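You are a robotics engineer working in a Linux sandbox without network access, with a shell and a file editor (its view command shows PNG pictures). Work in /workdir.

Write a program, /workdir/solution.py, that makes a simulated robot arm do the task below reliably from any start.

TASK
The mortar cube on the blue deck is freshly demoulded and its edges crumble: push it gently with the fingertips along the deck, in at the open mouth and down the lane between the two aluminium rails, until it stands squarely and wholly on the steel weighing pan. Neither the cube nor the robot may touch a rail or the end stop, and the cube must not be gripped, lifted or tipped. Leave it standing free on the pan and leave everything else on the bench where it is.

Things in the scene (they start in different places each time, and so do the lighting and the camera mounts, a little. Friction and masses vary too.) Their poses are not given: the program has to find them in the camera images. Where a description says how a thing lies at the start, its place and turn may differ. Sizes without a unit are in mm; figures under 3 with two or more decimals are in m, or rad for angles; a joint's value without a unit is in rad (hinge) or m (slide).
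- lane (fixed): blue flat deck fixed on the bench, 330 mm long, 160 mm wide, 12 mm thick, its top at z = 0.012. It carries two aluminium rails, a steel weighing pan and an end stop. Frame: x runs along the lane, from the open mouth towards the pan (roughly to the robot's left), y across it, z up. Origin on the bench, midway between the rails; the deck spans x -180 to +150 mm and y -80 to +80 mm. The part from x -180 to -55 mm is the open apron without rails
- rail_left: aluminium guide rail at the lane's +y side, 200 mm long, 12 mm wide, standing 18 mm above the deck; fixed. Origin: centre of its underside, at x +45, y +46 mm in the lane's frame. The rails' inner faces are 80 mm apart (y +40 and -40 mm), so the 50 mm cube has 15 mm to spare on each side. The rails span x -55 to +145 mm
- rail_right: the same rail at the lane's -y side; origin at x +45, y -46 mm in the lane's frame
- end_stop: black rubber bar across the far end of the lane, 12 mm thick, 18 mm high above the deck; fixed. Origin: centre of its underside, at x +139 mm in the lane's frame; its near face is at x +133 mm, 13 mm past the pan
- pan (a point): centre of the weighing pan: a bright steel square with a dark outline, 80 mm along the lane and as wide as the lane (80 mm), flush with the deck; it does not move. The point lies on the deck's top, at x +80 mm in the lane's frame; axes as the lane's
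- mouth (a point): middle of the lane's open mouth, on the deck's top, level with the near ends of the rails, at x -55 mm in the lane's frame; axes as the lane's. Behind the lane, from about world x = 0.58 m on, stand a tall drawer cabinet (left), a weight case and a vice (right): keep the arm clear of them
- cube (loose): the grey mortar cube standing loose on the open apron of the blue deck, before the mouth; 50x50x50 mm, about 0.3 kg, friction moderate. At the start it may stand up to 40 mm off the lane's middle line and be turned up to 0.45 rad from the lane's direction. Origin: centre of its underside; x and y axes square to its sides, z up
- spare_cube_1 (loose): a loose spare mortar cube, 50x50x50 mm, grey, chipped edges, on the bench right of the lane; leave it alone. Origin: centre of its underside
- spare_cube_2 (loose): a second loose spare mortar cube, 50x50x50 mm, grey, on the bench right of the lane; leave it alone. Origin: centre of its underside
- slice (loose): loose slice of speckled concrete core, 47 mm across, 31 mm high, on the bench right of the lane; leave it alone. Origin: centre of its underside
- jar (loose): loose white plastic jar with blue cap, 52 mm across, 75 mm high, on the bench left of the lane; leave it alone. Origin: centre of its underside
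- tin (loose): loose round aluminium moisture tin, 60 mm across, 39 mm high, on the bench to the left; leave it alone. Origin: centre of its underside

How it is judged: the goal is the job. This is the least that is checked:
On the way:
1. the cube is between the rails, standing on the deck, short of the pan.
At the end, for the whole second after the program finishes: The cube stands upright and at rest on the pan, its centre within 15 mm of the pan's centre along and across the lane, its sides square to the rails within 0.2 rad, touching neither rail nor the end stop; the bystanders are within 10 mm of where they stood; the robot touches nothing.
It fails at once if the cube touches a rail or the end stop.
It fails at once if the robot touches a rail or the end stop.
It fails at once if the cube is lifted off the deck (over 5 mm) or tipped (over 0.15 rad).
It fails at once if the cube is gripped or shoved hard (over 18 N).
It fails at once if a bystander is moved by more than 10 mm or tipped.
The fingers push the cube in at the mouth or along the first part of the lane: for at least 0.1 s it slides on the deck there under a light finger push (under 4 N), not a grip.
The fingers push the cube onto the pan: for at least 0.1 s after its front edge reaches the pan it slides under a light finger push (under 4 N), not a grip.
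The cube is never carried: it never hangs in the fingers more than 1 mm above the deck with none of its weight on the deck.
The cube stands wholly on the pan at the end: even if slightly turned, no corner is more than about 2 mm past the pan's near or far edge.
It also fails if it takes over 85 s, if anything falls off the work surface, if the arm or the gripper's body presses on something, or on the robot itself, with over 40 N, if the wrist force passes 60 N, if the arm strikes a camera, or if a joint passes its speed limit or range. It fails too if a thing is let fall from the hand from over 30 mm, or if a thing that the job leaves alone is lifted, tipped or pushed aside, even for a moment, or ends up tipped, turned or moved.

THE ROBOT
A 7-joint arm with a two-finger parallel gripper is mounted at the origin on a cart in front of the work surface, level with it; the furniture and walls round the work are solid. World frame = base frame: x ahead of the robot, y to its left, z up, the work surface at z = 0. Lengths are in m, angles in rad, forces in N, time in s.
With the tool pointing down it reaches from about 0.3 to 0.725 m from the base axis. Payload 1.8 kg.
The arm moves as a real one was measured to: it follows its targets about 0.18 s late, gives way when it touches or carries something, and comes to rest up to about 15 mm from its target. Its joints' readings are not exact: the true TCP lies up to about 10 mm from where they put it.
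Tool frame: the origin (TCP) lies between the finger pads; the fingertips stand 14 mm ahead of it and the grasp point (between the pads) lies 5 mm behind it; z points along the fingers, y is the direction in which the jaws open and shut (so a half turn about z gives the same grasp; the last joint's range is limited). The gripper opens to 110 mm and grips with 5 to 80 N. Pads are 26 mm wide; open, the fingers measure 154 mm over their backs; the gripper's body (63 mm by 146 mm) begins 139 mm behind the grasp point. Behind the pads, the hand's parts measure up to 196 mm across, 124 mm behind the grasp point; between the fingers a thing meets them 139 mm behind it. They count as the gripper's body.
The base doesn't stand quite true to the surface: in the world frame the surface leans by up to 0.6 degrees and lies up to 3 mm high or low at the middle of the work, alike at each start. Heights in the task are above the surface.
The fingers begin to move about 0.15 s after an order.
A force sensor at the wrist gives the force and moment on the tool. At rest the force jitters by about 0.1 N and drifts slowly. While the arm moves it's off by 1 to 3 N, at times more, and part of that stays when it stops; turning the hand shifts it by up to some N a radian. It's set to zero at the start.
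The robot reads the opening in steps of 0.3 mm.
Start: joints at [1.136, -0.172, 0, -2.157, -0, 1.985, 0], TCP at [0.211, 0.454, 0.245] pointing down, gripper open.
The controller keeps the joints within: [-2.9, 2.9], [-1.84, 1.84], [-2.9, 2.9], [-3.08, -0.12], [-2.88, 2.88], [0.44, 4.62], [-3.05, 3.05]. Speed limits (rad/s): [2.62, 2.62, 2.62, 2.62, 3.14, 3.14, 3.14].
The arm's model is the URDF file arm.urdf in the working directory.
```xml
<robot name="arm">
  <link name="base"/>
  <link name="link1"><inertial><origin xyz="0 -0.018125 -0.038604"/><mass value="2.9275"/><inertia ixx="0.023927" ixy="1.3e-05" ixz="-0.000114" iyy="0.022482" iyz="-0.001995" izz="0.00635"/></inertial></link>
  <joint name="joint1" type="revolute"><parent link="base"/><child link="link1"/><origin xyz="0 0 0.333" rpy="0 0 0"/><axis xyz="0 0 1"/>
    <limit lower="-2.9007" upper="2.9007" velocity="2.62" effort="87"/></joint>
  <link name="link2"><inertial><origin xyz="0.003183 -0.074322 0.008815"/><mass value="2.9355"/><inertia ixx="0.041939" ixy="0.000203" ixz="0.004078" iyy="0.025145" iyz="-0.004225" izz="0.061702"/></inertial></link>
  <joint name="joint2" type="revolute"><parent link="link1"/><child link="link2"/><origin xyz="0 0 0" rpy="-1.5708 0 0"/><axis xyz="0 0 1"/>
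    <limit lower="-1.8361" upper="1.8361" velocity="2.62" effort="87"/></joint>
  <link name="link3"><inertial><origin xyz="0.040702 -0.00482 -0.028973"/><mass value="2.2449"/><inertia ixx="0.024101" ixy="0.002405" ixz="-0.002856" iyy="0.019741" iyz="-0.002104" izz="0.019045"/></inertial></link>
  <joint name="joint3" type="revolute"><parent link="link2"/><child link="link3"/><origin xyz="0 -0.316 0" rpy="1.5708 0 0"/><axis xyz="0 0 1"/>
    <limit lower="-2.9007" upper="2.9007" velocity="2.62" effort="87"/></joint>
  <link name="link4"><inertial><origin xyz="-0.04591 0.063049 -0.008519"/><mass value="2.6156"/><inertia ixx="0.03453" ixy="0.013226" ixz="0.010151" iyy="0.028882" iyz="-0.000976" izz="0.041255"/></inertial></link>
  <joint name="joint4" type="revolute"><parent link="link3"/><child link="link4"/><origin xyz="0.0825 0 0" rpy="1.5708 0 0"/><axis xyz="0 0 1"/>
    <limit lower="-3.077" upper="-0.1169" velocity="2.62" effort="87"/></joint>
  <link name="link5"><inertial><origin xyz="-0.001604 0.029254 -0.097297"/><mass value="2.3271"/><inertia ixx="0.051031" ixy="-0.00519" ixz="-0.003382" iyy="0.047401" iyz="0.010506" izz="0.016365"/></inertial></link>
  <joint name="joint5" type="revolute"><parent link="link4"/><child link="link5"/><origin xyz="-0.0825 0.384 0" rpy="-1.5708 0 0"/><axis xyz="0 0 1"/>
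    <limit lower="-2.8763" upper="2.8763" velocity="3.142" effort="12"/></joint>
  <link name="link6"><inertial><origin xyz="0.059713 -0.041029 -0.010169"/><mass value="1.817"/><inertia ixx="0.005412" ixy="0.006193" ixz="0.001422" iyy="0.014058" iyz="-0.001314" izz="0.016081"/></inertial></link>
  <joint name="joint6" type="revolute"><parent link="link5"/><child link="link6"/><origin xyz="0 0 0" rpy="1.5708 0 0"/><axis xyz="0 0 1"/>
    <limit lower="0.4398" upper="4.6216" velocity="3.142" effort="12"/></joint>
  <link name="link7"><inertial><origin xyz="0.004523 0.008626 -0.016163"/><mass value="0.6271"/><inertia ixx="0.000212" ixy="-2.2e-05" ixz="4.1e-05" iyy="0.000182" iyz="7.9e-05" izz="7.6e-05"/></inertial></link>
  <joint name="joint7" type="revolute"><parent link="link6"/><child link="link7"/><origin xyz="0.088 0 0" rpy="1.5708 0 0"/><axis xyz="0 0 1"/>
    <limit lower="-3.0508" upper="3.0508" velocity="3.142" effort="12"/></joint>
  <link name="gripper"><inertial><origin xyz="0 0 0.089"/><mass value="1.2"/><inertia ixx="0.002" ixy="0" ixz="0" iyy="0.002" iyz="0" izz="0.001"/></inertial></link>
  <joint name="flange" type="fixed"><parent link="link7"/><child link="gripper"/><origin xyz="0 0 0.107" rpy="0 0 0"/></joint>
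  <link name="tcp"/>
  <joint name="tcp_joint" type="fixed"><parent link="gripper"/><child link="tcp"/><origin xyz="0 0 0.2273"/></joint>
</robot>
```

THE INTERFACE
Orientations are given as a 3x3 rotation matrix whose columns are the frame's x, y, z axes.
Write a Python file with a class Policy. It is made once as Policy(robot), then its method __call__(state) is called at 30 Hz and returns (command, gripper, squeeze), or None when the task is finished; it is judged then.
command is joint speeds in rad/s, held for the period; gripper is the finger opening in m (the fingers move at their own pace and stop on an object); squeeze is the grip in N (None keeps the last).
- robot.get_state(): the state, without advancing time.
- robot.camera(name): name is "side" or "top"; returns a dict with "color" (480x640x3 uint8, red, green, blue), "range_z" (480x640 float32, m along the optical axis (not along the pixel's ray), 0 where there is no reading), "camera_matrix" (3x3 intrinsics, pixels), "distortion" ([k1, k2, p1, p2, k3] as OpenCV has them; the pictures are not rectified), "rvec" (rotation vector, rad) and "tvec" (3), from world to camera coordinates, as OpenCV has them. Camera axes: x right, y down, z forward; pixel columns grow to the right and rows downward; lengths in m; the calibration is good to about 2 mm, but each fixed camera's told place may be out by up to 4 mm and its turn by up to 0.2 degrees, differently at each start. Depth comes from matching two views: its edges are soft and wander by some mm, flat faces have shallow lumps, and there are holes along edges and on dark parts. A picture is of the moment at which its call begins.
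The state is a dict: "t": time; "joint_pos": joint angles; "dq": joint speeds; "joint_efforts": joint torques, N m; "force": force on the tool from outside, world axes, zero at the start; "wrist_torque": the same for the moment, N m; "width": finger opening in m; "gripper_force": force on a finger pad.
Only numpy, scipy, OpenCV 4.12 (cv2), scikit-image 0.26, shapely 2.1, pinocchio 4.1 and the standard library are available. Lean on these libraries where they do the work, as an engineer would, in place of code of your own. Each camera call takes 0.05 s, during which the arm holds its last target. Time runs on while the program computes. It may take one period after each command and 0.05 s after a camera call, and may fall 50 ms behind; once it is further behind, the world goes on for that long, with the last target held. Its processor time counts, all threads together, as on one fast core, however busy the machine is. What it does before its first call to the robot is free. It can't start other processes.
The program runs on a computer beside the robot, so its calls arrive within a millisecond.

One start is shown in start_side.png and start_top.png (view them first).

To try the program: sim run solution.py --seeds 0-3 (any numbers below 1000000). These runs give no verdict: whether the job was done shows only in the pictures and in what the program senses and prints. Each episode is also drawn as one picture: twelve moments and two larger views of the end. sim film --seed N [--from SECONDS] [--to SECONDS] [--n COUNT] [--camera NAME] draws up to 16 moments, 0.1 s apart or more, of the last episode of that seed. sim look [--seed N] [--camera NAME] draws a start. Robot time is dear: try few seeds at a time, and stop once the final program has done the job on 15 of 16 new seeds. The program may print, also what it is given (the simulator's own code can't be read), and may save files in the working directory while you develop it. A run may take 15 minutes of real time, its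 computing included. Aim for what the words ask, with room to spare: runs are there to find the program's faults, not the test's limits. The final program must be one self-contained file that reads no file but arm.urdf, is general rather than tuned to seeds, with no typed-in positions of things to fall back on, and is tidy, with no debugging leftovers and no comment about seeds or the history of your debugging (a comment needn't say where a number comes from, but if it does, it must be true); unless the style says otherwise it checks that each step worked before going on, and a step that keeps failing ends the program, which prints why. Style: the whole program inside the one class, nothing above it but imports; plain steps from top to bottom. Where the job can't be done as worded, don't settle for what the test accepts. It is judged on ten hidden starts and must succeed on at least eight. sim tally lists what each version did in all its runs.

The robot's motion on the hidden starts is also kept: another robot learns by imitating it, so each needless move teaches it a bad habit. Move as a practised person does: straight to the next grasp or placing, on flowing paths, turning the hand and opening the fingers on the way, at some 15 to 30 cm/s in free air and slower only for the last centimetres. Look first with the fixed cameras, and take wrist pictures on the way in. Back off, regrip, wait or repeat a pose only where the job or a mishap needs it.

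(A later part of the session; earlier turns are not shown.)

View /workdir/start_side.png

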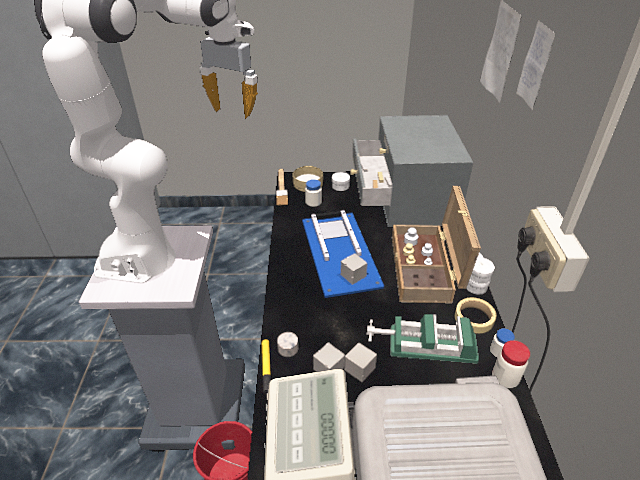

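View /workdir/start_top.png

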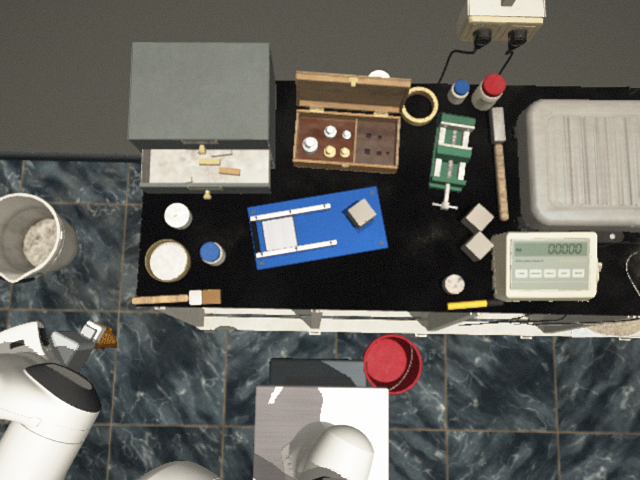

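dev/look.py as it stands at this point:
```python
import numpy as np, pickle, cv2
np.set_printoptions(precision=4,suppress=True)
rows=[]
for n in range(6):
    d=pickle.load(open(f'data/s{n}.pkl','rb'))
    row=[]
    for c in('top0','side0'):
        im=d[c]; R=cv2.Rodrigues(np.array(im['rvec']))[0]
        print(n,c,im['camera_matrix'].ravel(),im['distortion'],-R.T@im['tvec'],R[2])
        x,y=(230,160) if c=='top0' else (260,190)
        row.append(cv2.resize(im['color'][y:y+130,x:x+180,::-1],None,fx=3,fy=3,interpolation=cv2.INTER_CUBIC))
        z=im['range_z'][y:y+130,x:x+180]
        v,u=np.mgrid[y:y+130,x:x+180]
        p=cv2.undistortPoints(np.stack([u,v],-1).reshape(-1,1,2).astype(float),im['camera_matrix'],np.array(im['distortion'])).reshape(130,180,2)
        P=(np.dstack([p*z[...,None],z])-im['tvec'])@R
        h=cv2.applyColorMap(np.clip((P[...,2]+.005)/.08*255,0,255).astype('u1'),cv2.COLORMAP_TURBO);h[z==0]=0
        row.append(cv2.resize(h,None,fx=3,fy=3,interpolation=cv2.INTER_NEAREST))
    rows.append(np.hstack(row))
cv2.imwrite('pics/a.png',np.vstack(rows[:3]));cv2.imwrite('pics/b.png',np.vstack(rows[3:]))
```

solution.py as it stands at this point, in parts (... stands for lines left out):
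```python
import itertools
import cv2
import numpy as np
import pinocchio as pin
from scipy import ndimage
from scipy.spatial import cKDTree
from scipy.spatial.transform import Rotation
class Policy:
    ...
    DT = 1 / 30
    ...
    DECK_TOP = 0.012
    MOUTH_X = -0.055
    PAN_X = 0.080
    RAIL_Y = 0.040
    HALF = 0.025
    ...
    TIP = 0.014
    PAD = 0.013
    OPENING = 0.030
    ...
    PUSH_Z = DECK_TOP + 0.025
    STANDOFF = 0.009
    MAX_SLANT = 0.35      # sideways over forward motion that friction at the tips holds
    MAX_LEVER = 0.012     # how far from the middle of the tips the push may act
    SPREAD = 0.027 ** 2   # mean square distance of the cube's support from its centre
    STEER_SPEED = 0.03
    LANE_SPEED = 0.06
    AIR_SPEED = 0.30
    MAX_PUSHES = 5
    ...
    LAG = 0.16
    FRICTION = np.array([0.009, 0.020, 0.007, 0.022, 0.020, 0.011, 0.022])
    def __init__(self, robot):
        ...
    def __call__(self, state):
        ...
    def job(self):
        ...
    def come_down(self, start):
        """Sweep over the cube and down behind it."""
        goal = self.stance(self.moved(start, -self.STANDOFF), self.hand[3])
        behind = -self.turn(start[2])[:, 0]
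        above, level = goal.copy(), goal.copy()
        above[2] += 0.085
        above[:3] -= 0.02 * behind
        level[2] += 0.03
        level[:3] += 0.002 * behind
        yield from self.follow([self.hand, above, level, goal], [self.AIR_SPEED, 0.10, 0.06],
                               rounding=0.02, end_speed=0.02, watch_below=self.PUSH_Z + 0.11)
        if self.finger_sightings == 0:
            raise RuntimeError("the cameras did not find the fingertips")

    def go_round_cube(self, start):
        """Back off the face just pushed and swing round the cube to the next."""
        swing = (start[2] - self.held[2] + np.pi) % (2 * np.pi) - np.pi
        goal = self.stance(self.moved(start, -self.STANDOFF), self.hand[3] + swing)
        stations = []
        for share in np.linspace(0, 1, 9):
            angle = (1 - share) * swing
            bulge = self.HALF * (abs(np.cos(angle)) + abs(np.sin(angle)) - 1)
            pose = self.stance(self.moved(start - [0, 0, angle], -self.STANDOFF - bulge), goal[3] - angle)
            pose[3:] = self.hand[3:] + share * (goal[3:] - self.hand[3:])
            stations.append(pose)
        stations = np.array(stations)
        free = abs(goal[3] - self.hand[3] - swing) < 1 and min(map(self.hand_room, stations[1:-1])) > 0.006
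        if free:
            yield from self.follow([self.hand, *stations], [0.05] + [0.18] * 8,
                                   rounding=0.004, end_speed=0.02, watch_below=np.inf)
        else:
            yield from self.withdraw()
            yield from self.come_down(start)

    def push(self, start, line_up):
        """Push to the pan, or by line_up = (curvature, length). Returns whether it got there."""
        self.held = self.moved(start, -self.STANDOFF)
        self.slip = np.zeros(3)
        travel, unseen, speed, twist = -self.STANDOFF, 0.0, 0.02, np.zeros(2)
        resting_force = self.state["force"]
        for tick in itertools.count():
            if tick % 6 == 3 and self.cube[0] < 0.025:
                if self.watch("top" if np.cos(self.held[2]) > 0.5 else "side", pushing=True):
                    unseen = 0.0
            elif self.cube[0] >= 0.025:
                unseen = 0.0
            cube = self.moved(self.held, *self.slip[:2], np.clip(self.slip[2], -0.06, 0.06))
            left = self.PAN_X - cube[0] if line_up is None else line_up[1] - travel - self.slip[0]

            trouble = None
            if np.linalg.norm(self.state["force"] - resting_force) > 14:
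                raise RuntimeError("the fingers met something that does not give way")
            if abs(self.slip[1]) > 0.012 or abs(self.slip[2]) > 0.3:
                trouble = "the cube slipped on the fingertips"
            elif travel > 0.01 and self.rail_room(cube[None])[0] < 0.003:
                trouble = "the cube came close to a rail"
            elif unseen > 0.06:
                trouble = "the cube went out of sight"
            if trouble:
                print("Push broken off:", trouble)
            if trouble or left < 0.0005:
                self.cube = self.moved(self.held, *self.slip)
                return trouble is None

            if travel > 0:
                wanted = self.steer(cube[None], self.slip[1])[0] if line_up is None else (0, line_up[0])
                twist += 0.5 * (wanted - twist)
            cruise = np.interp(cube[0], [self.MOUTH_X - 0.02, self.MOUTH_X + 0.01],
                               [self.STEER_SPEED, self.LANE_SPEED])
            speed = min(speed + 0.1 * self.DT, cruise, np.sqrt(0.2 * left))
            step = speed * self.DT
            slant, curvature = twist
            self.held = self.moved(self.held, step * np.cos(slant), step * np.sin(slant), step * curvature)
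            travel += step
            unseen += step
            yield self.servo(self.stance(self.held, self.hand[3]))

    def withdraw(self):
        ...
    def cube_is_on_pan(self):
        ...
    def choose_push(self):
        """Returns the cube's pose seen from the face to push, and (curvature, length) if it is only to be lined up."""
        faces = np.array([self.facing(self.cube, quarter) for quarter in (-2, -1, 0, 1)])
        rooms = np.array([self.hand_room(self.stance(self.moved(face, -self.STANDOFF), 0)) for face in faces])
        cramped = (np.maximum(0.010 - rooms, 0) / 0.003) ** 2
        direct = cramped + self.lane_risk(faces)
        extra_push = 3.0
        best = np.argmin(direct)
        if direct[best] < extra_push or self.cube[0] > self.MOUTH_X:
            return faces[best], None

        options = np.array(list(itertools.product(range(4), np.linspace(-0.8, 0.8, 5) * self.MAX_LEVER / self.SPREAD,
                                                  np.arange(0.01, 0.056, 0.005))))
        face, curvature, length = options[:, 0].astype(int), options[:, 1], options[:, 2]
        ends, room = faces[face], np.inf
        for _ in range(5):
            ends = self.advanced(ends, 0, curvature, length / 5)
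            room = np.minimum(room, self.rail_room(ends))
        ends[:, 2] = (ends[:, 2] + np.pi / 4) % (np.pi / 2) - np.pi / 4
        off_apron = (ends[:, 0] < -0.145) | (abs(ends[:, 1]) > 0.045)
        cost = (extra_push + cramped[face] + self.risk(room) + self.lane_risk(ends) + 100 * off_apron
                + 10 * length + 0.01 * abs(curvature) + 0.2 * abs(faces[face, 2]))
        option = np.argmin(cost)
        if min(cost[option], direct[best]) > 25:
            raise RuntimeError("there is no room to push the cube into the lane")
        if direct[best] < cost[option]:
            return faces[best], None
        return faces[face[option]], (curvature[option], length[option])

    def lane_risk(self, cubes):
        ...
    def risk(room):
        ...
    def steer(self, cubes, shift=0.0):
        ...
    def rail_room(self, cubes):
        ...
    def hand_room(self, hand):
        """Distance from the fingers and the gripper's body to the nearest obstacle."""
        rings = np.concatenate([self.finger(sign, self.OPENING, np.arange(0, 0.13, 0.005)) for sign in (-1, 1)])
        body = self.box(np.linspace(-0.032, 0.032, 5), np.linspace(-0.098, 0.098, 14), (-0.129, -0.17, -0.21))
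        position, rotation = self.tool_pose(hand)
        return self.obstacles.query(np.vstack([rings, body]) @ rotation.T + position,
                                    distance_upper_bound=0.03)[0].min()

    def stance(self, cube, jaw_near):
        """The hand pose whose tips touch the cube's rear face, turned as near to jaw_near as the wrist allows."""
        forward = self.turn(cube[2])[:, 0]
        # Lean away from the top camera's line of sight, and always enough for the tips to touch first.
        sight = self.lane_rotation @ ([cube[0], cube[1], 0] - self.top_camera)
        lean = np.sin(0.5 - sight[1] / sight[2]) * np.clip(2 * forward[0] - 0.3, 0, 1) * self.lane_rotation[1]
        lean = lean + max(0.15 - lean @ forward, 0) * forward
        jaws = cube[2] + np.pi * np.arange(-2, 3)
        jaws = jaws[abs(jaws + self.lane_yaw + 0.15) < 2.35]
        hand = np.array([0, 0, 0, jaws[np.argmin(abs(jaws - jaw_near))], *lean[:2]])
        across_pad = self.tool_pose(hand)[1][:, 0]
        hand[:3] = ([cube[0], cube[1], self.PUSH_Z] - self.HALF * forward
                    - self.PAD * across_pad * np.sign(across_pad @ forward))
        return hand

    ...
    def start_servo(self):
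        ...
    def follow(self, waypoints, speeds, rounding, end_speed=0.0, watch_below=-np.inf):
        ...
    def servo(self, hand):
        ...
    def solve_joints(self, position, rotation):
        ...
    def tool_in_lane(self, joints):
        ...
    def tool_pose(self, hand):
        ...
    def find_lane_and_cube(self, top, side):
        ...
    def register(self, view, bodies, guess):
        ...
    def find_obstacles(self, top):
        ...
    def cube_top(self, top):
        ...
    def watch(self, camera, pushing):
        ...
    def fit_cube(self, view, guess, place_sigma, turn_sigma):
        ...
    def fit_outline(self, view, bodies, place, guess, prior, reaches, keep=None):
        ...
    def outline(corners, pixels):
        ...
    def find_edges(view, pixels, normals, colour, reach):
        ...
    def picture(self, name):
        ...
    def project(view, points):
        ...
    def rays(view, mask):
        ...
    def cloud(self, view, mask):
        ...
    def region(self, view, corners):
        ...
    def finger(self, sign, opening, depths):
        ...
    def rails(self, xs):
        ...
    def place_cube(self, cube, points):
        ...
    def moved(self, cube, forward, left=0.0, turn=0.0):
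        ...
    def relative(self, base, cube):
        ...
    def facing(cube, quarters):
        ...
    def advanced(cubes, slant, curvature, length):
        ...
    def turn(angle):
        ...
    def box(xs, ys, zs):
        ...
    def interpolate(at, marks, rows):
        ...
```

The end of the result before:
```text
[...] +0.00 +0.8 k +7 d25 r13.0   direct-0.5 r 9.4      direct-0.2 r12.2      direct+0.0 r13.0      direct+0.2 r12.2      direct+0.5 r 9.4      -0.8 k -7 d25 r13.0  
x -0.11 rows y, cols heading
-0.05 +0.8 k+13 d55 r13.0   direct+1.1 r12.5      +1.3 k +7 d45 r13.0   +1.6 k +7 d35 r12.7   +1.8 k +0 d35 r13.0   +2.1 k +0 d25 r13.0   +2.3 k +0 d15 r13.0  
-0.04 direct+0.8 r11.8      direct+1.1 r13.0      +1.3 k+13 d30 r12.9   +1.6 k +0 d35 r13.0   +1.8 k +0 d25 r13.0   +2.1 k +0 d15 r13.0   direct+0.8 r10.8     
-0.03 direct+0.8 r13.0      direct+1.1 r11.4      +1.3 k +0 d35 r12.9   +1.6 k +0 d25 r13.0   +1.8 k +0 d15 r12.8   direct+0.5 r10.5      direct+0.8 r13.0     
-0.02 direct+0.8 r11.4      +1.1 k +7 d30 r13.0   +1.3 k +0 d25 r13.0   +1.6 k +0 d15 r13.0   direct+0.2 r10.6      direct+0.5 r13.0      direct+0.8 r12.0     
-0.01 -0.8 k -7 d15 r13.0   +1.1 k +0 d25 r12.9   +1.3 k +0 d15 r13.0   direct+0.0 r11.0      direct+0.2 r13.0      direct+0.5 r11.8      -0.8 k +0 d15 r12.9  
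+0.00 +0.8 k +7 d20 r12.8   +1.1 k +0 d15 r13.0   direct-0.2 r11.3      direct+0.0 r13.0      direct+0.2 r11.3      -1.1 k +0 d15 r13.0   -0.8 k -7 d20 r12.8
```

```bash
cd /workdir; python3 - <<'E'
s=open('solution.py').read()
s=s.replace('''    def stance(self, cube, jaw_near):
        """The hand pose whose tips touch the cube's rear face, turned as near to jaw_near as the wrist allows."""
''','''    def jaw_heading(self, cube, near):
        """Of the tool headings that suit this face and leave the last joint room to steer, the nearest."""
        jaws = cube[2] + np.pi * np.arange(-2, 3)
        jaws = jaws[abs(jaws + self.lane_yaw + 0.15) < 2.1]
        return jaws[np.argmin(abs(jaws - near))]

    def stance(self, cube, jaw):
        """The hand pose whose tips touch the cube's rear face."""
''').replace('''        jaws = cube[2] + np.pi * np.arange(-2, 3)
        jaws = jaws[abs(jaws + self.lane_yaw + 0.15) < 2.35]
        hand = np.array([0, 0, 0, jaws[np.argmin(abs(jaws - jaw_near))], *lean[:2]])
''','''        hand = np.array([0, 0, 0, jaw, *lean[:2]])
''').replace("-self.STANDOFF), self.hand[3])","-self.STANDOFF), self.jaw_heading(start, self.hand[3]))").replace("-self.STANDOFF), self.hand[3] + swing)","-self.STANDOFF), self.jaw_heading(start, self.hand[3] + swing))")
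s=s.replace("-self.STANDOFF), 0))","-self.STANDOFF), face[2]))").replace("self.stance(self.held, self.hand[3])","self.stance(self.held, self.hand[3] + step * curvature)")
open('solution.py','w').write(s)
E
cat > dev/wrap.txt <<'E'

import pickle, time
np.set_printoptions(precision=1,suppress=True,linewidth=200)
Base=Policy
class Policy(Base):
    def __init__(s,r):
        super().__init__(r); s.L=[]; s.P=[]; s.ph='start'; s.sup=[]
    def __call__(s,st):
        out=super().__call__(st)
        if out is None:
            s.P.append((st['t'],s.crop(s.picture('top')),None)); s.P.append((st['t'],s.crop(s.picture('side')),None))
            pickle.dump((s.L,s.P),open('data/run_%d.pkl'%round(s.lane_origin[0]*1e4),'wb')); print('saved',round(s.lane_origin[0]*1e4),'t',round(st['t'],1),'cube',s.cube*1e3)
        else:
            p,R=s.tool_in_lane(st['joint_pos']); s.L.append(dict(t=st['t'],q=st['joint_pos'],exp=s.expected.copy(),hand=s.hand.copy(),p=p+s.tcp_error+.014*R[:,2],e=p-s.tool_in_lane(s.expected)[0],f=st['force'],v=out[0],gf=st['gripper_force'],w=st['width']))
        return out
    def crop(s,v):
        return {k:x for k,x in v.items() if k not in('warmth',)}
    def picture(s,n):
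        s.last=super().picture(n); return s.last
    def fit_outline(s,*a,**k):
        r=super().fit_outline(*a,**k); s.sup.append(int(r[2])); return r
    def choose_push(s):
        r=super().choose_push(); print('plan',s.lane_origin*1e3,round(s.lane_yaw,2),r[0]*1e3,r[1],'room',round(s.hand_room(s.stance(s.moved(r[0],-s.STANDOFF),r[0][2]))*1e3,1),'rail',round(13-2.5*s.lane_risk(r[0][None])[0]**.5,1)); return r
    def watch(s,camera,pushing):
        s.sup=[]; st=s.robot.get_state(); r=super().watch(camera,pushing)
        p,R=s.tool_in_lane(st['joint_pos'])
        s.P.append((st['t'],s.crop(s.last),(s.cube.copy(),p+s.tcp_error,R)))
        if VERB: print(round(st['t'],2),camera,s.sup,'err',s.tcp_error*1e3,'tip',(p+s.tcp_error+.014*R[:,2])*1e3,*(('cube',s.cube*1e3,'slip',s.slip*1e3,'rail',round(s.rail_room(s.cube[None])[0]*1e3,1)) if pushing else ()))
        return r
VERB=1
E
cat > dev/go.sh <<'E'
cat solution.py dev/wrap.txt > dev/w.py; sim run dev/w.py --seeds $1
E
cat > dev/sheet.py <<'E'
import sys,pickle,cv2,numpy as np
sys.path.insert(0,'.')
from solution import Policy
p=Policy(None); L,P=pickle.load(open(f'data/run_{sys.argv[1]}.pkl','rb'))
T=[]
for t,v,e in P[-32:]:
    c=p.project(v,np.array([[*(e[0][:2] if e else (.08,0)),.03]]))[0].astype(int)-[40,40]
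    a=cv2.resize(v['color'][c[1]:c[1]+80,c[0]:c[0]+80,::-1],None,fx=3.25,fy=3.25,interpolation=cv2.INTER_CUBIC)
    if e:
        for C in [p.place_cube(e[0],p.cube_corners)]+[p.finger(g,.03,(0,.044))@e[2].T+e[1] for g in(-1,1)]:
            cv2.polylines(a,[cv2.convexHull(((p.project(v,C)-c+.5)*3.25).astype('i4'))],True,(0,255,0))
    cv2.putText(a,f'{t:.1f}',(2,14),0,.5,(0,255,255));T.append(a)
T+=[T[0]*0]*(-len(T)%8)
cv2.imwrite('pics/a.png',np.vstack([np.hstack(T[i:i+8]) for i in range(0,len(T),8)]))
E
bash dev/go.sh 0-1
```

```text
seed 0: stopped at 16.38 s: the program stopped with an error, or used up its computing time (16.38 s)
  peaks (forces smoothed over 0.04 s; joint_speed as a share of its limit): {'wrist_N': 2.05, 'joint_speed': 0.62}
  printed:
    Traceback (most recent call last):
      File "/workdir/dev/w.py", line 611, in __call__
        pickle.dump((s.L,s.P),open('data/run_%d.pkl'%round(s.lane_origin[0]*1e4),'wb')); print('saved',round(s.lane_origin[0]*1e4),'t',round(st['t'],1),'cube',s.cube*1e3)
        ~~~~~~~~~~~^^^^^^^^^^^^^^^^^^^^^^^^^^^^^^^^^^^^^^^^^^^^^^^^^^^^^^^^^^^^^^^^^^^^
    OSError: [Errno 27] File too large
    plan [490.1 -43.1  -1. ] 1.66 [-116.9  -15.5 -528.5] (np.float64(-13.168724279835393), np.float64(0.019999999999999997)) room inf rail 0.0
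    2.17 side [47] err [ 0.2 -1.4  0.3] tip [ 72.4  73.7 155.4]
    2.45 top [0] err [ 0.2 -1.4  0.3] tip [  6.2  49.4 139.9]
    2.73 side [45] err [ 1.  -2.6  1.6] tip [-56.7  26.7 135.8]
    3.02 top [29] err [ 6.6 -2.5 -3.2] tip [-109.1    8.1  113. ]
    3.3 side [43] err [ 6.2 -3.6 -4. ] tip [-133.    -2.7  101.8]
    3.58 top [43] err [ 6.5 -3.2 -4.3] tip [-145.5    5.1   91.4]
    3.87 side [40] err [ 6.2 -3.2 -4.9] tip [-148.9   12.2   55.8]
    4.15 top [40] err [ 6.6 -2.7 -5.2] tip [-152.4    8.    52.7]
    4.43 side [39] err [ 6.4 -2.9 -5.4] tip [-154.2    7.3   41.9]
    4.62 top [38, 58] err [ 6.6 -2.3 -5.6] tip [-155.8    8.2   30.7] cube [-116.8  -15.5 -529. ] slip [0. 0. 0.] rail 40.7
    4.87 top [39, 57] err [ 6.5 -2.1 -5.6] tip [-154.1    2.3   36.1] cube [-116.5  -15.6 -529.7] slip [0. 0. 0.] rail 40.5
    5.12 top [37, 53] err [ 6.4 -2.1 -5.6] tip [-148.8   -2.3   38.7] cube [-114.9  -16.7 -541.2] slip [-0.5  3.3 -4.3] rail 38.4
    5.37 top [38, 51] err [ 6.3 -1.9 -5.6] tip [-144.9    0.7   35.9] cube [-112.6  -17.5 -602.5] slip [-0.6  3.8  1.5] rail 35.3
    5.62 top [35, 46] err [ 6.1 -1.8 -5.5] tip [-134.4    0.3   33.6] cube [-104.1  -21.7 -694.9] slip [-0.2  3.2 -6.2] rail 24.4
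    plan [490.1 -43.1  -1. ] 1.66 [-98.8 -24.8 795.7] None room inf rail 13.0
    7.07 side [34] err [ 6.2 -3.4 -5.2] tip [-150.2   28.8   98.6]
    7.35 top [38] err [ 6.3 -3.5 -5.3] tip [-150.1   25.6   94.9]
    7.63 side [27] err [ 6.5 -4.5 -4.8] tip [-146.2    8.9  105.9]
    7.92 top [18] err [ 6.5 -4.5 -4.8] tip [-129.8  -11.1  112.5]
    8.2 side [20] err [ 5.8 -4.2 -5.5] tip [-122.4  -35.9  115.3]
    8.48 top [29] err [ 6.7 -4.2 -6.2] tip [-120.2  -46.   106.2]
    8.77 side [26] err [ 6.5 -3.7 -7.5] tip [-128.2  -49.7   88.5]
    9.05 top [26] err [ 6.5 -3.7 -7.5] tip [-131.3  -55.3   67.1]
    9.33 side [14] err [ 6.5 -3.7 -7.5] tip [-128.2  -54.6   48.8]
    9.72 top [23, 42] err [ 6.1 -3.3 -7.4] tip [-130.5  -56.3   31.6] cube [ -98.5  -25.1 -758.7] slip [0. 0. 0.] rail 17.0
    9.97 top [21, 44] err [ 6.1 -3.3 -7.4] tip [-131.8  -61.7   40.5] cube [ -98.5  -25.2 -770. ] slip [0. 0. 0.] rail 16.9
    10.22 top [23, 37] err [ 5.9 -3.5 -7.4] tip [-124.7  -52.5   40.2] cube [-98.5 -25.1 799.1] slip [ 0.1 -0.   5.6] rail 16.9
    10.47 top [25, 34] err [ 5.6 -3.1 -7.4] tip [-130.1  -39.8   30.8] cube [-97.7 -19.9 661.8] slip [ 0.1 -3.3 -4.4] rail 17.5
    10.72 top [28, 49] err [ 5.5 -2.9 -7.4] tip [-125.9  -34.5   35.7] cube [-92.  -18.3 518.2] slip [ -0.   -4.4 -24.6] rail 12.7
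    10.97 top [31, 50] err [ 5.6 -2.6 -7.4] tip [-119.3  -26.1   34.4] cube [-83.9 -14.3 417.2] slip [ -0.2  -5.1 -29.1] rail 10.3
    11.22 top [30, 48] err [ 5.7 -2.4 -7.5] tip [-114.6  -20.    32. ] cube [-78.5 -12.  330.2] slip [ -0.5  -5.6 -28. ] rail 9.7
    11.47 top [33, 48] err [ 5.8 -2.2 -7.5] tip [-109.3  -14.7   32.9] cube [-72.8 -10.1 254.8] slip [ -0.7  -6.1 -29. ] rail 8.5
    11.72 top [35, 49] err [ 5.7 -2.1 -7.6] tip [-104.4   -9.8   32.5] cube [-67.7  -8.  190.8] slip [ -0.8  -6.6 -31.3] rail 9.1
    11.97 top [39, 49] err [ 5.7 -2.  -7.6] tip [-98.6  -5.3  32.3] cube [-62.1  -5.9 141.5] slip [ -1.1  -7.  -29.7] rail 10.0
    12.22 top [40, 48] err [ 5.6 -2.2 -7.7] tip [-90.   -1.4  32. ] cube [-53.6  -3.6  94.5] slip [ -1.1  -7.1 -30.5] rail 11.5
    12.47 top [42, 50] err [ 5.5 -2.2 -7.7] tip [-79.9   1.9  31.8] cube [-43.7  -1.8  62.4] slip [ -1.3  -7.3 -28.3] rail 12.7
    12.72 top [43, 48] err [ 5.4 -2.3 -7.7] tip [-67.9   4.3  31.6] cube [-31.9  -0.2  32.6] slip [ -1.3  -7.2 -30.4] rail 14.0
    12.97 top [43, 48] err [ 5.4 -2.2 -7.8] tip [-56.4   5.8  31.5] cube [-20.6   0.5  19.3] slip [ -1.3  -7.3 -31. ] rail 14.0
    13.22 top [45, 46] err [ 5.2 -2.1 -7.8] tip [-45.    6.5  31.3] cube [-9.1  1.  13.9] slip [ -1.2  -7.4 -29.8] rail 13.6
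    13.47 top [44, 45] err [ 5.  -2.2 -7.9] tip [-33.3   6.9  31.1] cube [ 2.7  1.4 12.9] slip [ -1.1  -7.2 -26.6] rail 13.3
    13.72 top [44, 35] err [ 4.8 -2.2 -8. ] tip [-21.8   7.3  31. ] cube [12.7  1.6  7.2] slip [ -1.9  -7.2 -26. ] rail 13.2
    13.97 top [44, 31] err [ 4.8 -2.1 -8. ] tip [-9.7  7.5 30.9] cube [24.9  2.  22.1] slip [ -2.1  -7.  -14.4] rail 12.5
    14.22 top [43, 26] err [ 4.7 -2.1 -8.1] tip [ 2.9  7.3 30.7] cube [37.5  2.3 48.8] slip [-2.2 -6.6  8. ] rail 11.6
    The cube stands on the pan.
seed 1: stopped at 12.55 s: the program stopped with an error, or used up its computing time (12.55 s)
  peaks (forces smoothed over 0.04 s; joint_speed as a share of its limit): {'wrist_N': 2.02, 'joint_speed': 0.31}
  printed:
    Traceback (most recent call last):
      File "/workdir/dev/w.py", line 611, in __call__
        pickle.dump((s.L,s.P),open('data/run_%d.pkl'%round(s.lane_origin[0]*1e4),'wb')); print('saved',round(s.lane_origin[0]*1e4),'t',round(st['t'],1),'cube',s.cube*1e3)
        ~~~~~~~~~~~^^^^^^^^^^^^^^^^^^^^^^^^^^^^^^^^^^^^^^^^^^^^^^^^^^^^^^^^^^^^^^^^^^^^
    OSError: [Errno 27] File too large
    plan [530.1  25.1  -5.7] 1.83 [-135.6  -19.2  236.7] None room inf rail 13.0
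    2.27 side [34] err [ 0.5 -0.1  1. ] tip [ 42.   44.5 152.3]
    2.55 top [0] err [ 0.5 -0.1  1. ] tip [-20.6  21.6 143.8]
    2.83 side [37] err [-1.5  0.2  1.5] tip [-83.2   2.4 131.5]
    3.12 top [25] err [ 8.7 -4.7 -7.3] tip [-128.1  -20.8  109.3]
    3.4 side [24] err [ 8.4 -4.9 -8. ] tip [-149.7  -31.6   99.3]
    3.68 top [34] err [ 9.4 -5.  -8.6] tip [-170.1  -30.5   93.4]
    3.97 side [17] err [ 9.4 -5.  -8.6] tip [-173.8  -32.2   66.5]
    4.25 top [34] err [ 9.8 -4.7 -8.9] tip [-174.8  -29.8   47.9]
    4.53 side [13] err [ 9.8 -4.7 -8.9] tip [-176.4  -30.5   36.3]
    4.72 top [31, 57] err [10.  -4.4 -9. ] tip [-178.6  -31.4   30.1] cube [ -135.5   -19.1 -1351.6] slip [0. 0. 0.] rail 50.7
    4.97 top [34, 57] err [10.1 -4.5 -9.1] tip [-179.   -36.1   40. ] cube [ -135.7   -19.3 -1352.6] slip [0. 0. 0.] rail 50.9
    5.22 top [32, 51] err [ 9.8 -4.3 -9.1] tip [-169.4  -30.7   38.9] cube [-135.2  -19.2  226. ] slip [-0.8  1.4 -5. ] rail 50.3
    5.47 top [31, 50] err [ 9.6 -4.2 -9.1] tip [-167.2  -24.6   30.1] cube [-131.7  -17.6  188. ] slip [ -0.9  -0.3 -15.3] rail 47.5
    5.72 top [35, 51] err [ 9.3 -4.2 -9.1] tip [-161.3  -22.    34.9] cube [-125.5  -16.2  154.4] slip [ -0.9  -1.1 -23.1] rail 42.1
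    5.97 top [35, 51] err [ 9.1 -4.2 -9.1] tip [-153.6  -18.6   33.6] cube [-117.5  -14.1  127. ] slip [ -0.7  -1.8 -30. ] rail 34.8
    6.22 top [34, 52] err [ 9.  -4.1 -9.1] tip [-149.2  -15.2   31.6] cube [-112.9  -12.4  104.3] slip [ -0.7  -2.6 -35.3] rail 30.9
    6.47 top [35, 52] err [ 8.8 -4.1 -9.2] tip [-142.6  -12.9   32.4] cube [-106.2  -10.7   93.2] slip [ -0.6  -3.1 -36.4] rail 24.9
    6.72 top [36, 48] err [ 8.8 -4.  -9.2] tip [-136.8  -10.7   32. ] cube [-100.3   -9.1   78.2] slip [ -0.6  -3.4 -38.8] rail 20.0
    6.97 top [35, 48] err [ 8.7 -3.9 -9.3] tip [-131.7   -8.4   31.9] cube [-95.2  -7.3  68.2] slip [ -0.6  -3.5 -38.9] rail 16.6
    7.22 top [36, 48] err [ 8.7 -3.8 -9.4] tip [-125.3   -6.4   31.7] cube [-88.8  -5.6  59.6] slip [ -0.6  -3.5 -37.7] rail 13.2
    7.47 top [37, 48] err [ 8.6 -3.8 -9.5] tip [-119.9   -4.4   31.6] cube [-83.5  -4.1  45.2] slip [ -0.6  -3.6 -39.1] rail 12.3
    7.72 top [38, 48] err [ 8.6 -3.7 -9.5] tip [-114.    -2.7   31.5] cube [-77.6  -2.7  34.1] slip [ -0.7  -3.6 -40.5] rail 13.1
    7.97 top [38, 49] err [ 8.5 -3.6 -9.5] tip [-107.8   -1.5   31.5] cube [-71.4  -1.7  33.9] slip [ -0.6  -3.6 -36.7] rail 13.8
    8.22 top [38, 48] err [ 8.4 -3.6 -9.6] tip [-100.9   -0.4   31.3] cube [-64.6  -0.8  22.9] slip [ -0.7  -3.5 -37.4] rail 14.4
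    8.47 top [39, 48] err [ 8.3 -3.5 -9.7] tip [-92.    0.6  31.2] cube [-55.7  -0.   16.9] slip [ -0.6  -3.4 -37. ] rail 14.6
    8.72 top [40, 49] err [ 8.2 -3.4 -9.8] tip [-81.5   1.6  31. ] cube [-45.3   0.7   9. ] slip [ -0.6  -3.4 -38.2] rail 14.1
    8.97 top [40, 49] err [ 8.2 -3.4 -9.8] tip [-69.4   2.3  30.9] cube [-33.1   1.4   8.2] slip [ -0.5  -3.4 -37.5] rail 13.4
    9.22 top [41, 49] err [ 8.1 -3.3 -9.8] tip [-57.4   2.5  31.1] cube [-21.1   1.8  13.9] slip [ -0.5  -3.3 -34. ] rail 12.9
    9.47 top [41, 50] err [ 7.9 -3.2 -9.9] tip [-45.4   2.7  31. ] cube [-8.9  1.9 10.8] slip [ -0.3  -3.3 -33.9] rail 12.9
    9.72 top [41, 50] err [ 7.7 -3.1 -9.9] tip [-33.5   3.   30.8] cube [3.  2.2 8.6] slip [ -0.3  -3.3 -34. ] rail 12.6
    9.97 top [41, 37] err [  7.6  -3.  -10. ] tip [-21.3   3.1  30.8] cube [15.   2.3  9.2] slip [ -0.3  -3.3 -33.3] rail 12.4
    10.22 top [41, 31] err [ 7.4 -2.9 -9.9] tip [-9.3  3.3 30.7] cube [26.9  2.3  2.8] slip [ -0.3  -3.4 -36.1] rail 12.6
    The cube stands on the pan.
seed 0 drawn, picture: /workdir/pics/film_9_0.png
seed 1 drawn, picture: /workdir/pics/film_9_1.png
2 run
```

View /workdir/pics/film_9_0.png

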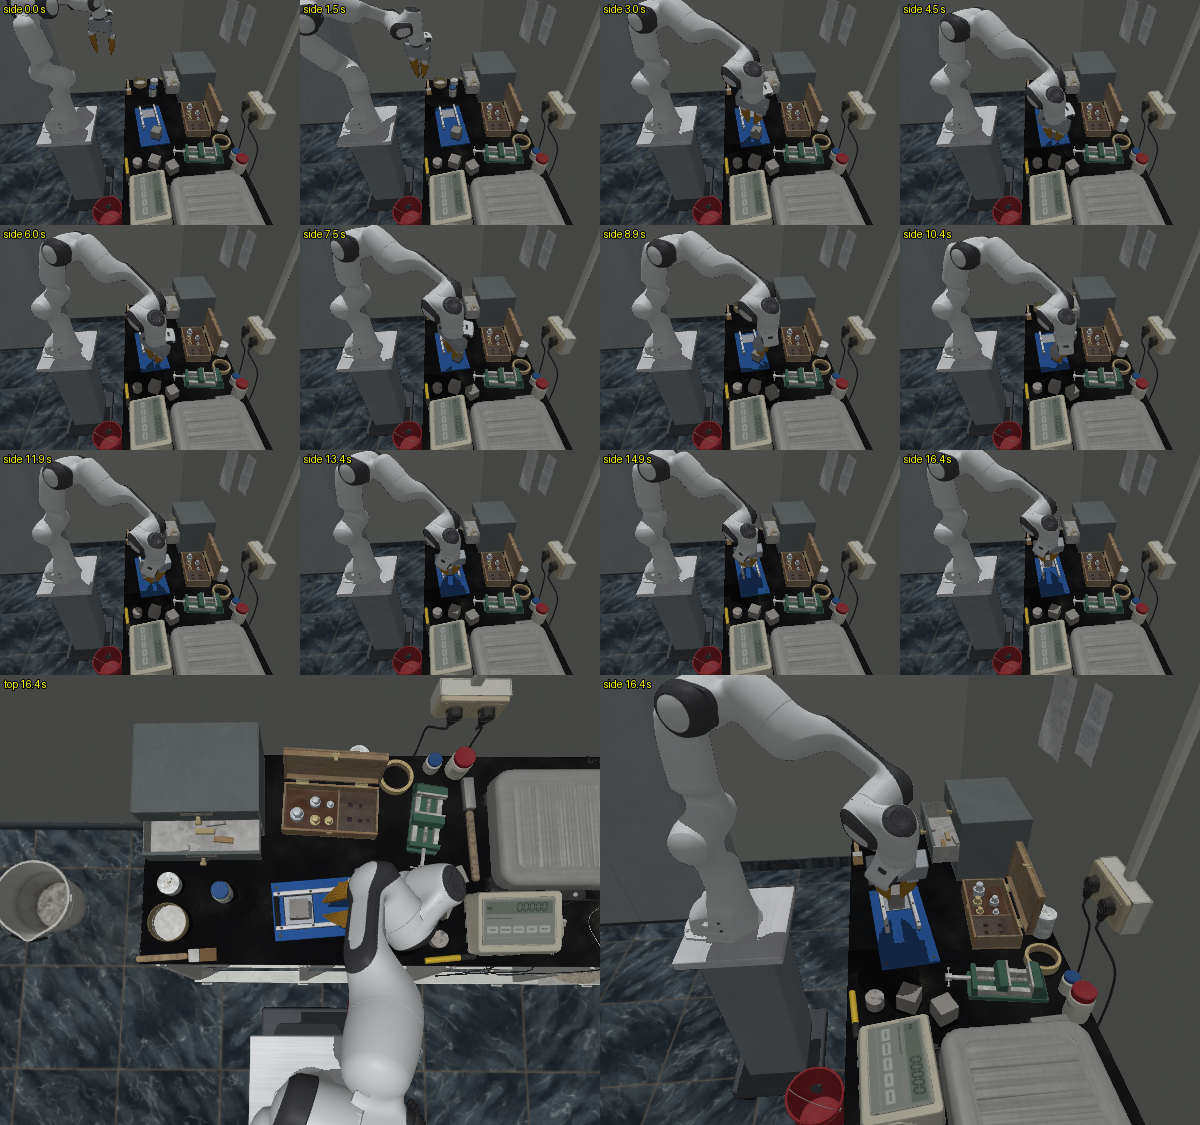

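```bash
cd /workdir; rm data/run_*; python3 - <<'E'
s=open('dev/wrap.txt').read()
s=s.replace("return {k:x for k,x in v.items() if k not in('warmth',)}","return {k:(cv2.imencode('.jpg',x,[1,95])[1] if k=='color' else x) for k,x in v.items() if k not in('warmth','depth')}")
s=s.replace("s.P.append((st['t'],s.crop(s.last),","s.P.append((st['t'],{**s.last,'warmth':0,'depth':0},").replace("pickle.dump((s.L,s.P)","pickle.dump((s.L,[(a,s.crop(b) if c else b,c) for a,b,c in s.P])").replace("q=st['joint_pos'],","q=st['joint_pos'],dq=st['dq'],tgt=s.target.copy(),ref=s.reference.copy(),I=s.integral.copy(),")
open('dev/wrap.txt','w').write(s)
s=open('dev/sheet.py').read()
s=s.replace("    c=p.project","    v['color']=cv2.imdecode(v['color'],1)\n    c=p.project")
open('dev/sheet.py','w').write(s)
E
cat > dev/plot.py <<'E'
import sys,pickle,cv2,numpy as np
L,P=pickle.load(open(f'data/run_{sys.argv[1]}.pkl','rb'))
g=lambda k:np.array([l[k] for l in L]);t=g('t')
def pl(Y,name):
    im=np.full((250,1600,3),255,'u1');m=abs(Y).max()
    cv2.line(im,(0,125),(1600,125),(200,200,200))
    for s in range(int(t[-1])+1): cv2.line(im,(int(s/t[-1]*1599),0),(int(s/t[-1]*1599),250),(225,225,225))
    for y,c in zip(Y.T,[(0,0,255),(0,160,0),(255,0,0),(0,160,200),(200,0,200),(160,160,0),(0,0,0)]):
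        cv2.polylines(im,[np.c_[t/t[-1]*1599,125-y/m*120].astype('i4')],False,c,1,16)
    cv2.putText(im,f'{name} max {m:.4f}',(5,15),0,.55,(0,0,0));return im
cv2.imwrite('pics/b.png',np.vstack([pl(g('e'),'tcp err'),pl(g('q')-g('exp'),'q err'),pl(g('v'),'cmd'),pl(g('dq'),'dq'),pl(np.gradient(g('p'),t,axis=0),'tip vel')]))
E
bash dev/go.sh 3 | cut -c1-170
```

```text
seed 3: ran (13.47 s)
  peaks (forces smoothed over 0.04 s; joint_speed as a share of its limit): {'wrist_N': 1.93, 'joint_speed': 0.39}
  printed:
    plan [466.9  54.6  -2.4] 1.68 [-137.5  -13.6 -135.8] None room inf rail 10.9
    2.0 side [40] err [-1.  -1.1 -2.4] tip [ 29.5  60.7 157.4]
    2.28 top [3] err [-1.  -1.1 -2.4] tip [-35.5  37.8 136.9]
    2.57 side [42] err [-0.9 -2.4 -1.2] tip [-97.2  12.6 133.2]
    2.85 top [31] err [ 3.1 -3.3 -4.4] tip [-144.5   -4.2  112. ]
    3.13 side [37] err [ 2.8 -3.9 -5. ] tip [-160.4  -13.3   98.7]
    3.42 top [41] err [ 3.2 -3.5 -5.4] tip [-174.6   -8.1   88.3]
    3.7 side [38] err [ 2.9 -3.6 -6.1] tip [-178.2   -5.    55.1]
    3.98 top [42] err [ 3.  -3.2 -6.2] tip [-178.3   -4.9   46. ]
    4.33 top [40, 52] err [ 3.  -2.8 -6.3] tip [-181.8   -6.8   33.3] cube [-137.5  -13.6 -135.2] slip [0. 0. 0.] rail 60.3
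    4.58 top [39, 50] err [ 2.9 -2.7 -6.3] tip [-177.3  -11.    33.5] cube [-137.4  -13.7 -125.9] slip [0. 0. 0.] rail 60.0
    4.83 top [41, 47] err [ 2.8 -2.8 -6.3] tip [-172.6  -12.7   35.1] cube [-137.1  -13.6 -154.5] slip [ -0.9   2.2 -15.4] rail 60.2
    5.08 top [42, 46] err [ 2.8 -2.8 -6.4] tip [-168.1  -10.    33.1] cube [-132.7  -12.6 -142.8] slip [ -1.2   1.7 -25.5] rail 55.9
    5.33 top [40, 46] err [ 2.7 -2.7 -6.4] tip [-160.6   -9.3   32.7] cube [-125.1  -11.3 -121.8] slip [ -1.2   1.4 -27.6] rail 48.2
    5.58 top [42, 46] err [ 2.4 -2.5 -6.4] tip [-155.6   -7.9   32.1] cube [-119.8  -10.2 -120.9] slip [ -1.    0.8 -36. ] rail 43.0
    5.83 top [42, 46] err [ 2.1 -2.4 -6.5] tip [-149.7   -7.2   31.7] cube [-113.6   -9.1 -100.7] slip [ -0.8   0.5 -35.7] rail 36.4
    6.08 top [39, 47] err [ 2.1 -2.3 -6.5] tip [-143.    -6.8   31.5] cube [-106.9   -8.1  -88.9] slip [ -0.7   0.4 -36.7] rail 29.6
    6.33 top [42, 47] err [ 2.  -2.2 -6.6] tip [-137.4   -6.1   31.2] cube [-101.5   -7.1  -82.7] slip [ -0.7   0.3 -40.3] rail 24.3
    6.58 top [41, 48] err [ 2.  -2.2 -6.6] tip [-131.3   -5.6   31.1] cube [-95.1  -6.1 -61.4] slip [ -0.6   0.3 -36.3] rail 18.3
    6.83 top [42, 48] err [ 1.9 -2.3 -6.7] tip [-125.4   -5.2   31. ] cube [-89.2  -5.1 -49.2] slip [ -0.5   0.4 -34.7] rail 13.6
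    7.08 top [43, 48] err [ 2.  -2.2 -6.7] tip [-119.5   -4.4   30.9] cube [-83.4  -3.9 -37.3] slip [ -0.6   0.4 -33.8] rail 11.1
    7.33 top [43, 48] err [ 1.9 -2.1 -6.8] tip [-113.3   -3.6   30.8] cube [-77.3  -2.8 -26.6] slip [ -0.6   0.3 -32.9] rail 11.5
    7.58 top [43, 47] err [ 1.9 -2.  -6.9] tip [-107.3   -3.1   30.8] cube [-71.4  -1.9 -18.3] slip [ -0.6   0.4 -31.8] rail 12.7
    7.83 top [43, 48] err [ 1.8 -2.  -7. ] tip [-100.    -2.9   30.8] cube [-64.   -1.4  -8.2] slip [ -0.6   0.4 -28.8] rail 13.4
    8.08 top [44, 48] err [ 1.8 -1.8 -7.1] tip [-90.9  -2.3  30.6] cube [-54.9  -0.8  -6.4] slip [ -0.6   0.4 -28.1] rail 14.1
    8.33 top [44, 48] err [ 1.7 -1.8 -7.3] tip [-80.2  -1.8  30.3] cube [-44.3  -0.1  -3. ] slip [ -0.5   0.4 -26. ] rail 14.8
    8.58 top [44, 49] err [ 1.6 -1.7 -7.4] tip [-67.8  -1.5  30.2] cube [-31.8   0.4  -5.3] slip [ -0.5   0.5 -27.8] rail 14.5
    8.83 top [44, 49] err [ 1.6 -1.7 -7.4] tip [-56.1  -1.   30.2] cube [-20.3   0.8  -3.7] slip [ -0.5   0.5 -29.2] rail 14.1
    9.08 top [43, 49] err [ 1.3 -1.6 -7.6] tip [-44.   -1.   30.4] cube [-8.2  1.1  5.8] slip [ -0.5   0.5 -27. ] rail 13.7
    9.33 top [43, 49] err [ 1.1 -1.6 -7.8] tip [-32.2  -0.8  30. ] cube [3.6 1.4 0.7] slip [ -0.5   0.5 -28.9] rail 13.5
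    9.58 top [43, 36] err [ 0.9 -1.5 -8. ] tip [-20.6  -0.4  29.7] cube [14.8  1.8  1.3] slip [ -0.6   0.6 -29.1] rail 13.2
    9.83 top [42, 30] err [ 0.8 -1.5 -8.3] tip [-7.9 -0.5 29.5] cube [27.2  1.9 -3.6] slip [ -0.9   0.6 -33.6] rail 13.0
    The cube stands on the pan.
    saved 4669 t 12.0 cube [78.6  6.7  1.1]
seed 3 drawn, picture: /workdir/pics/film_10_3.png
1 run
```

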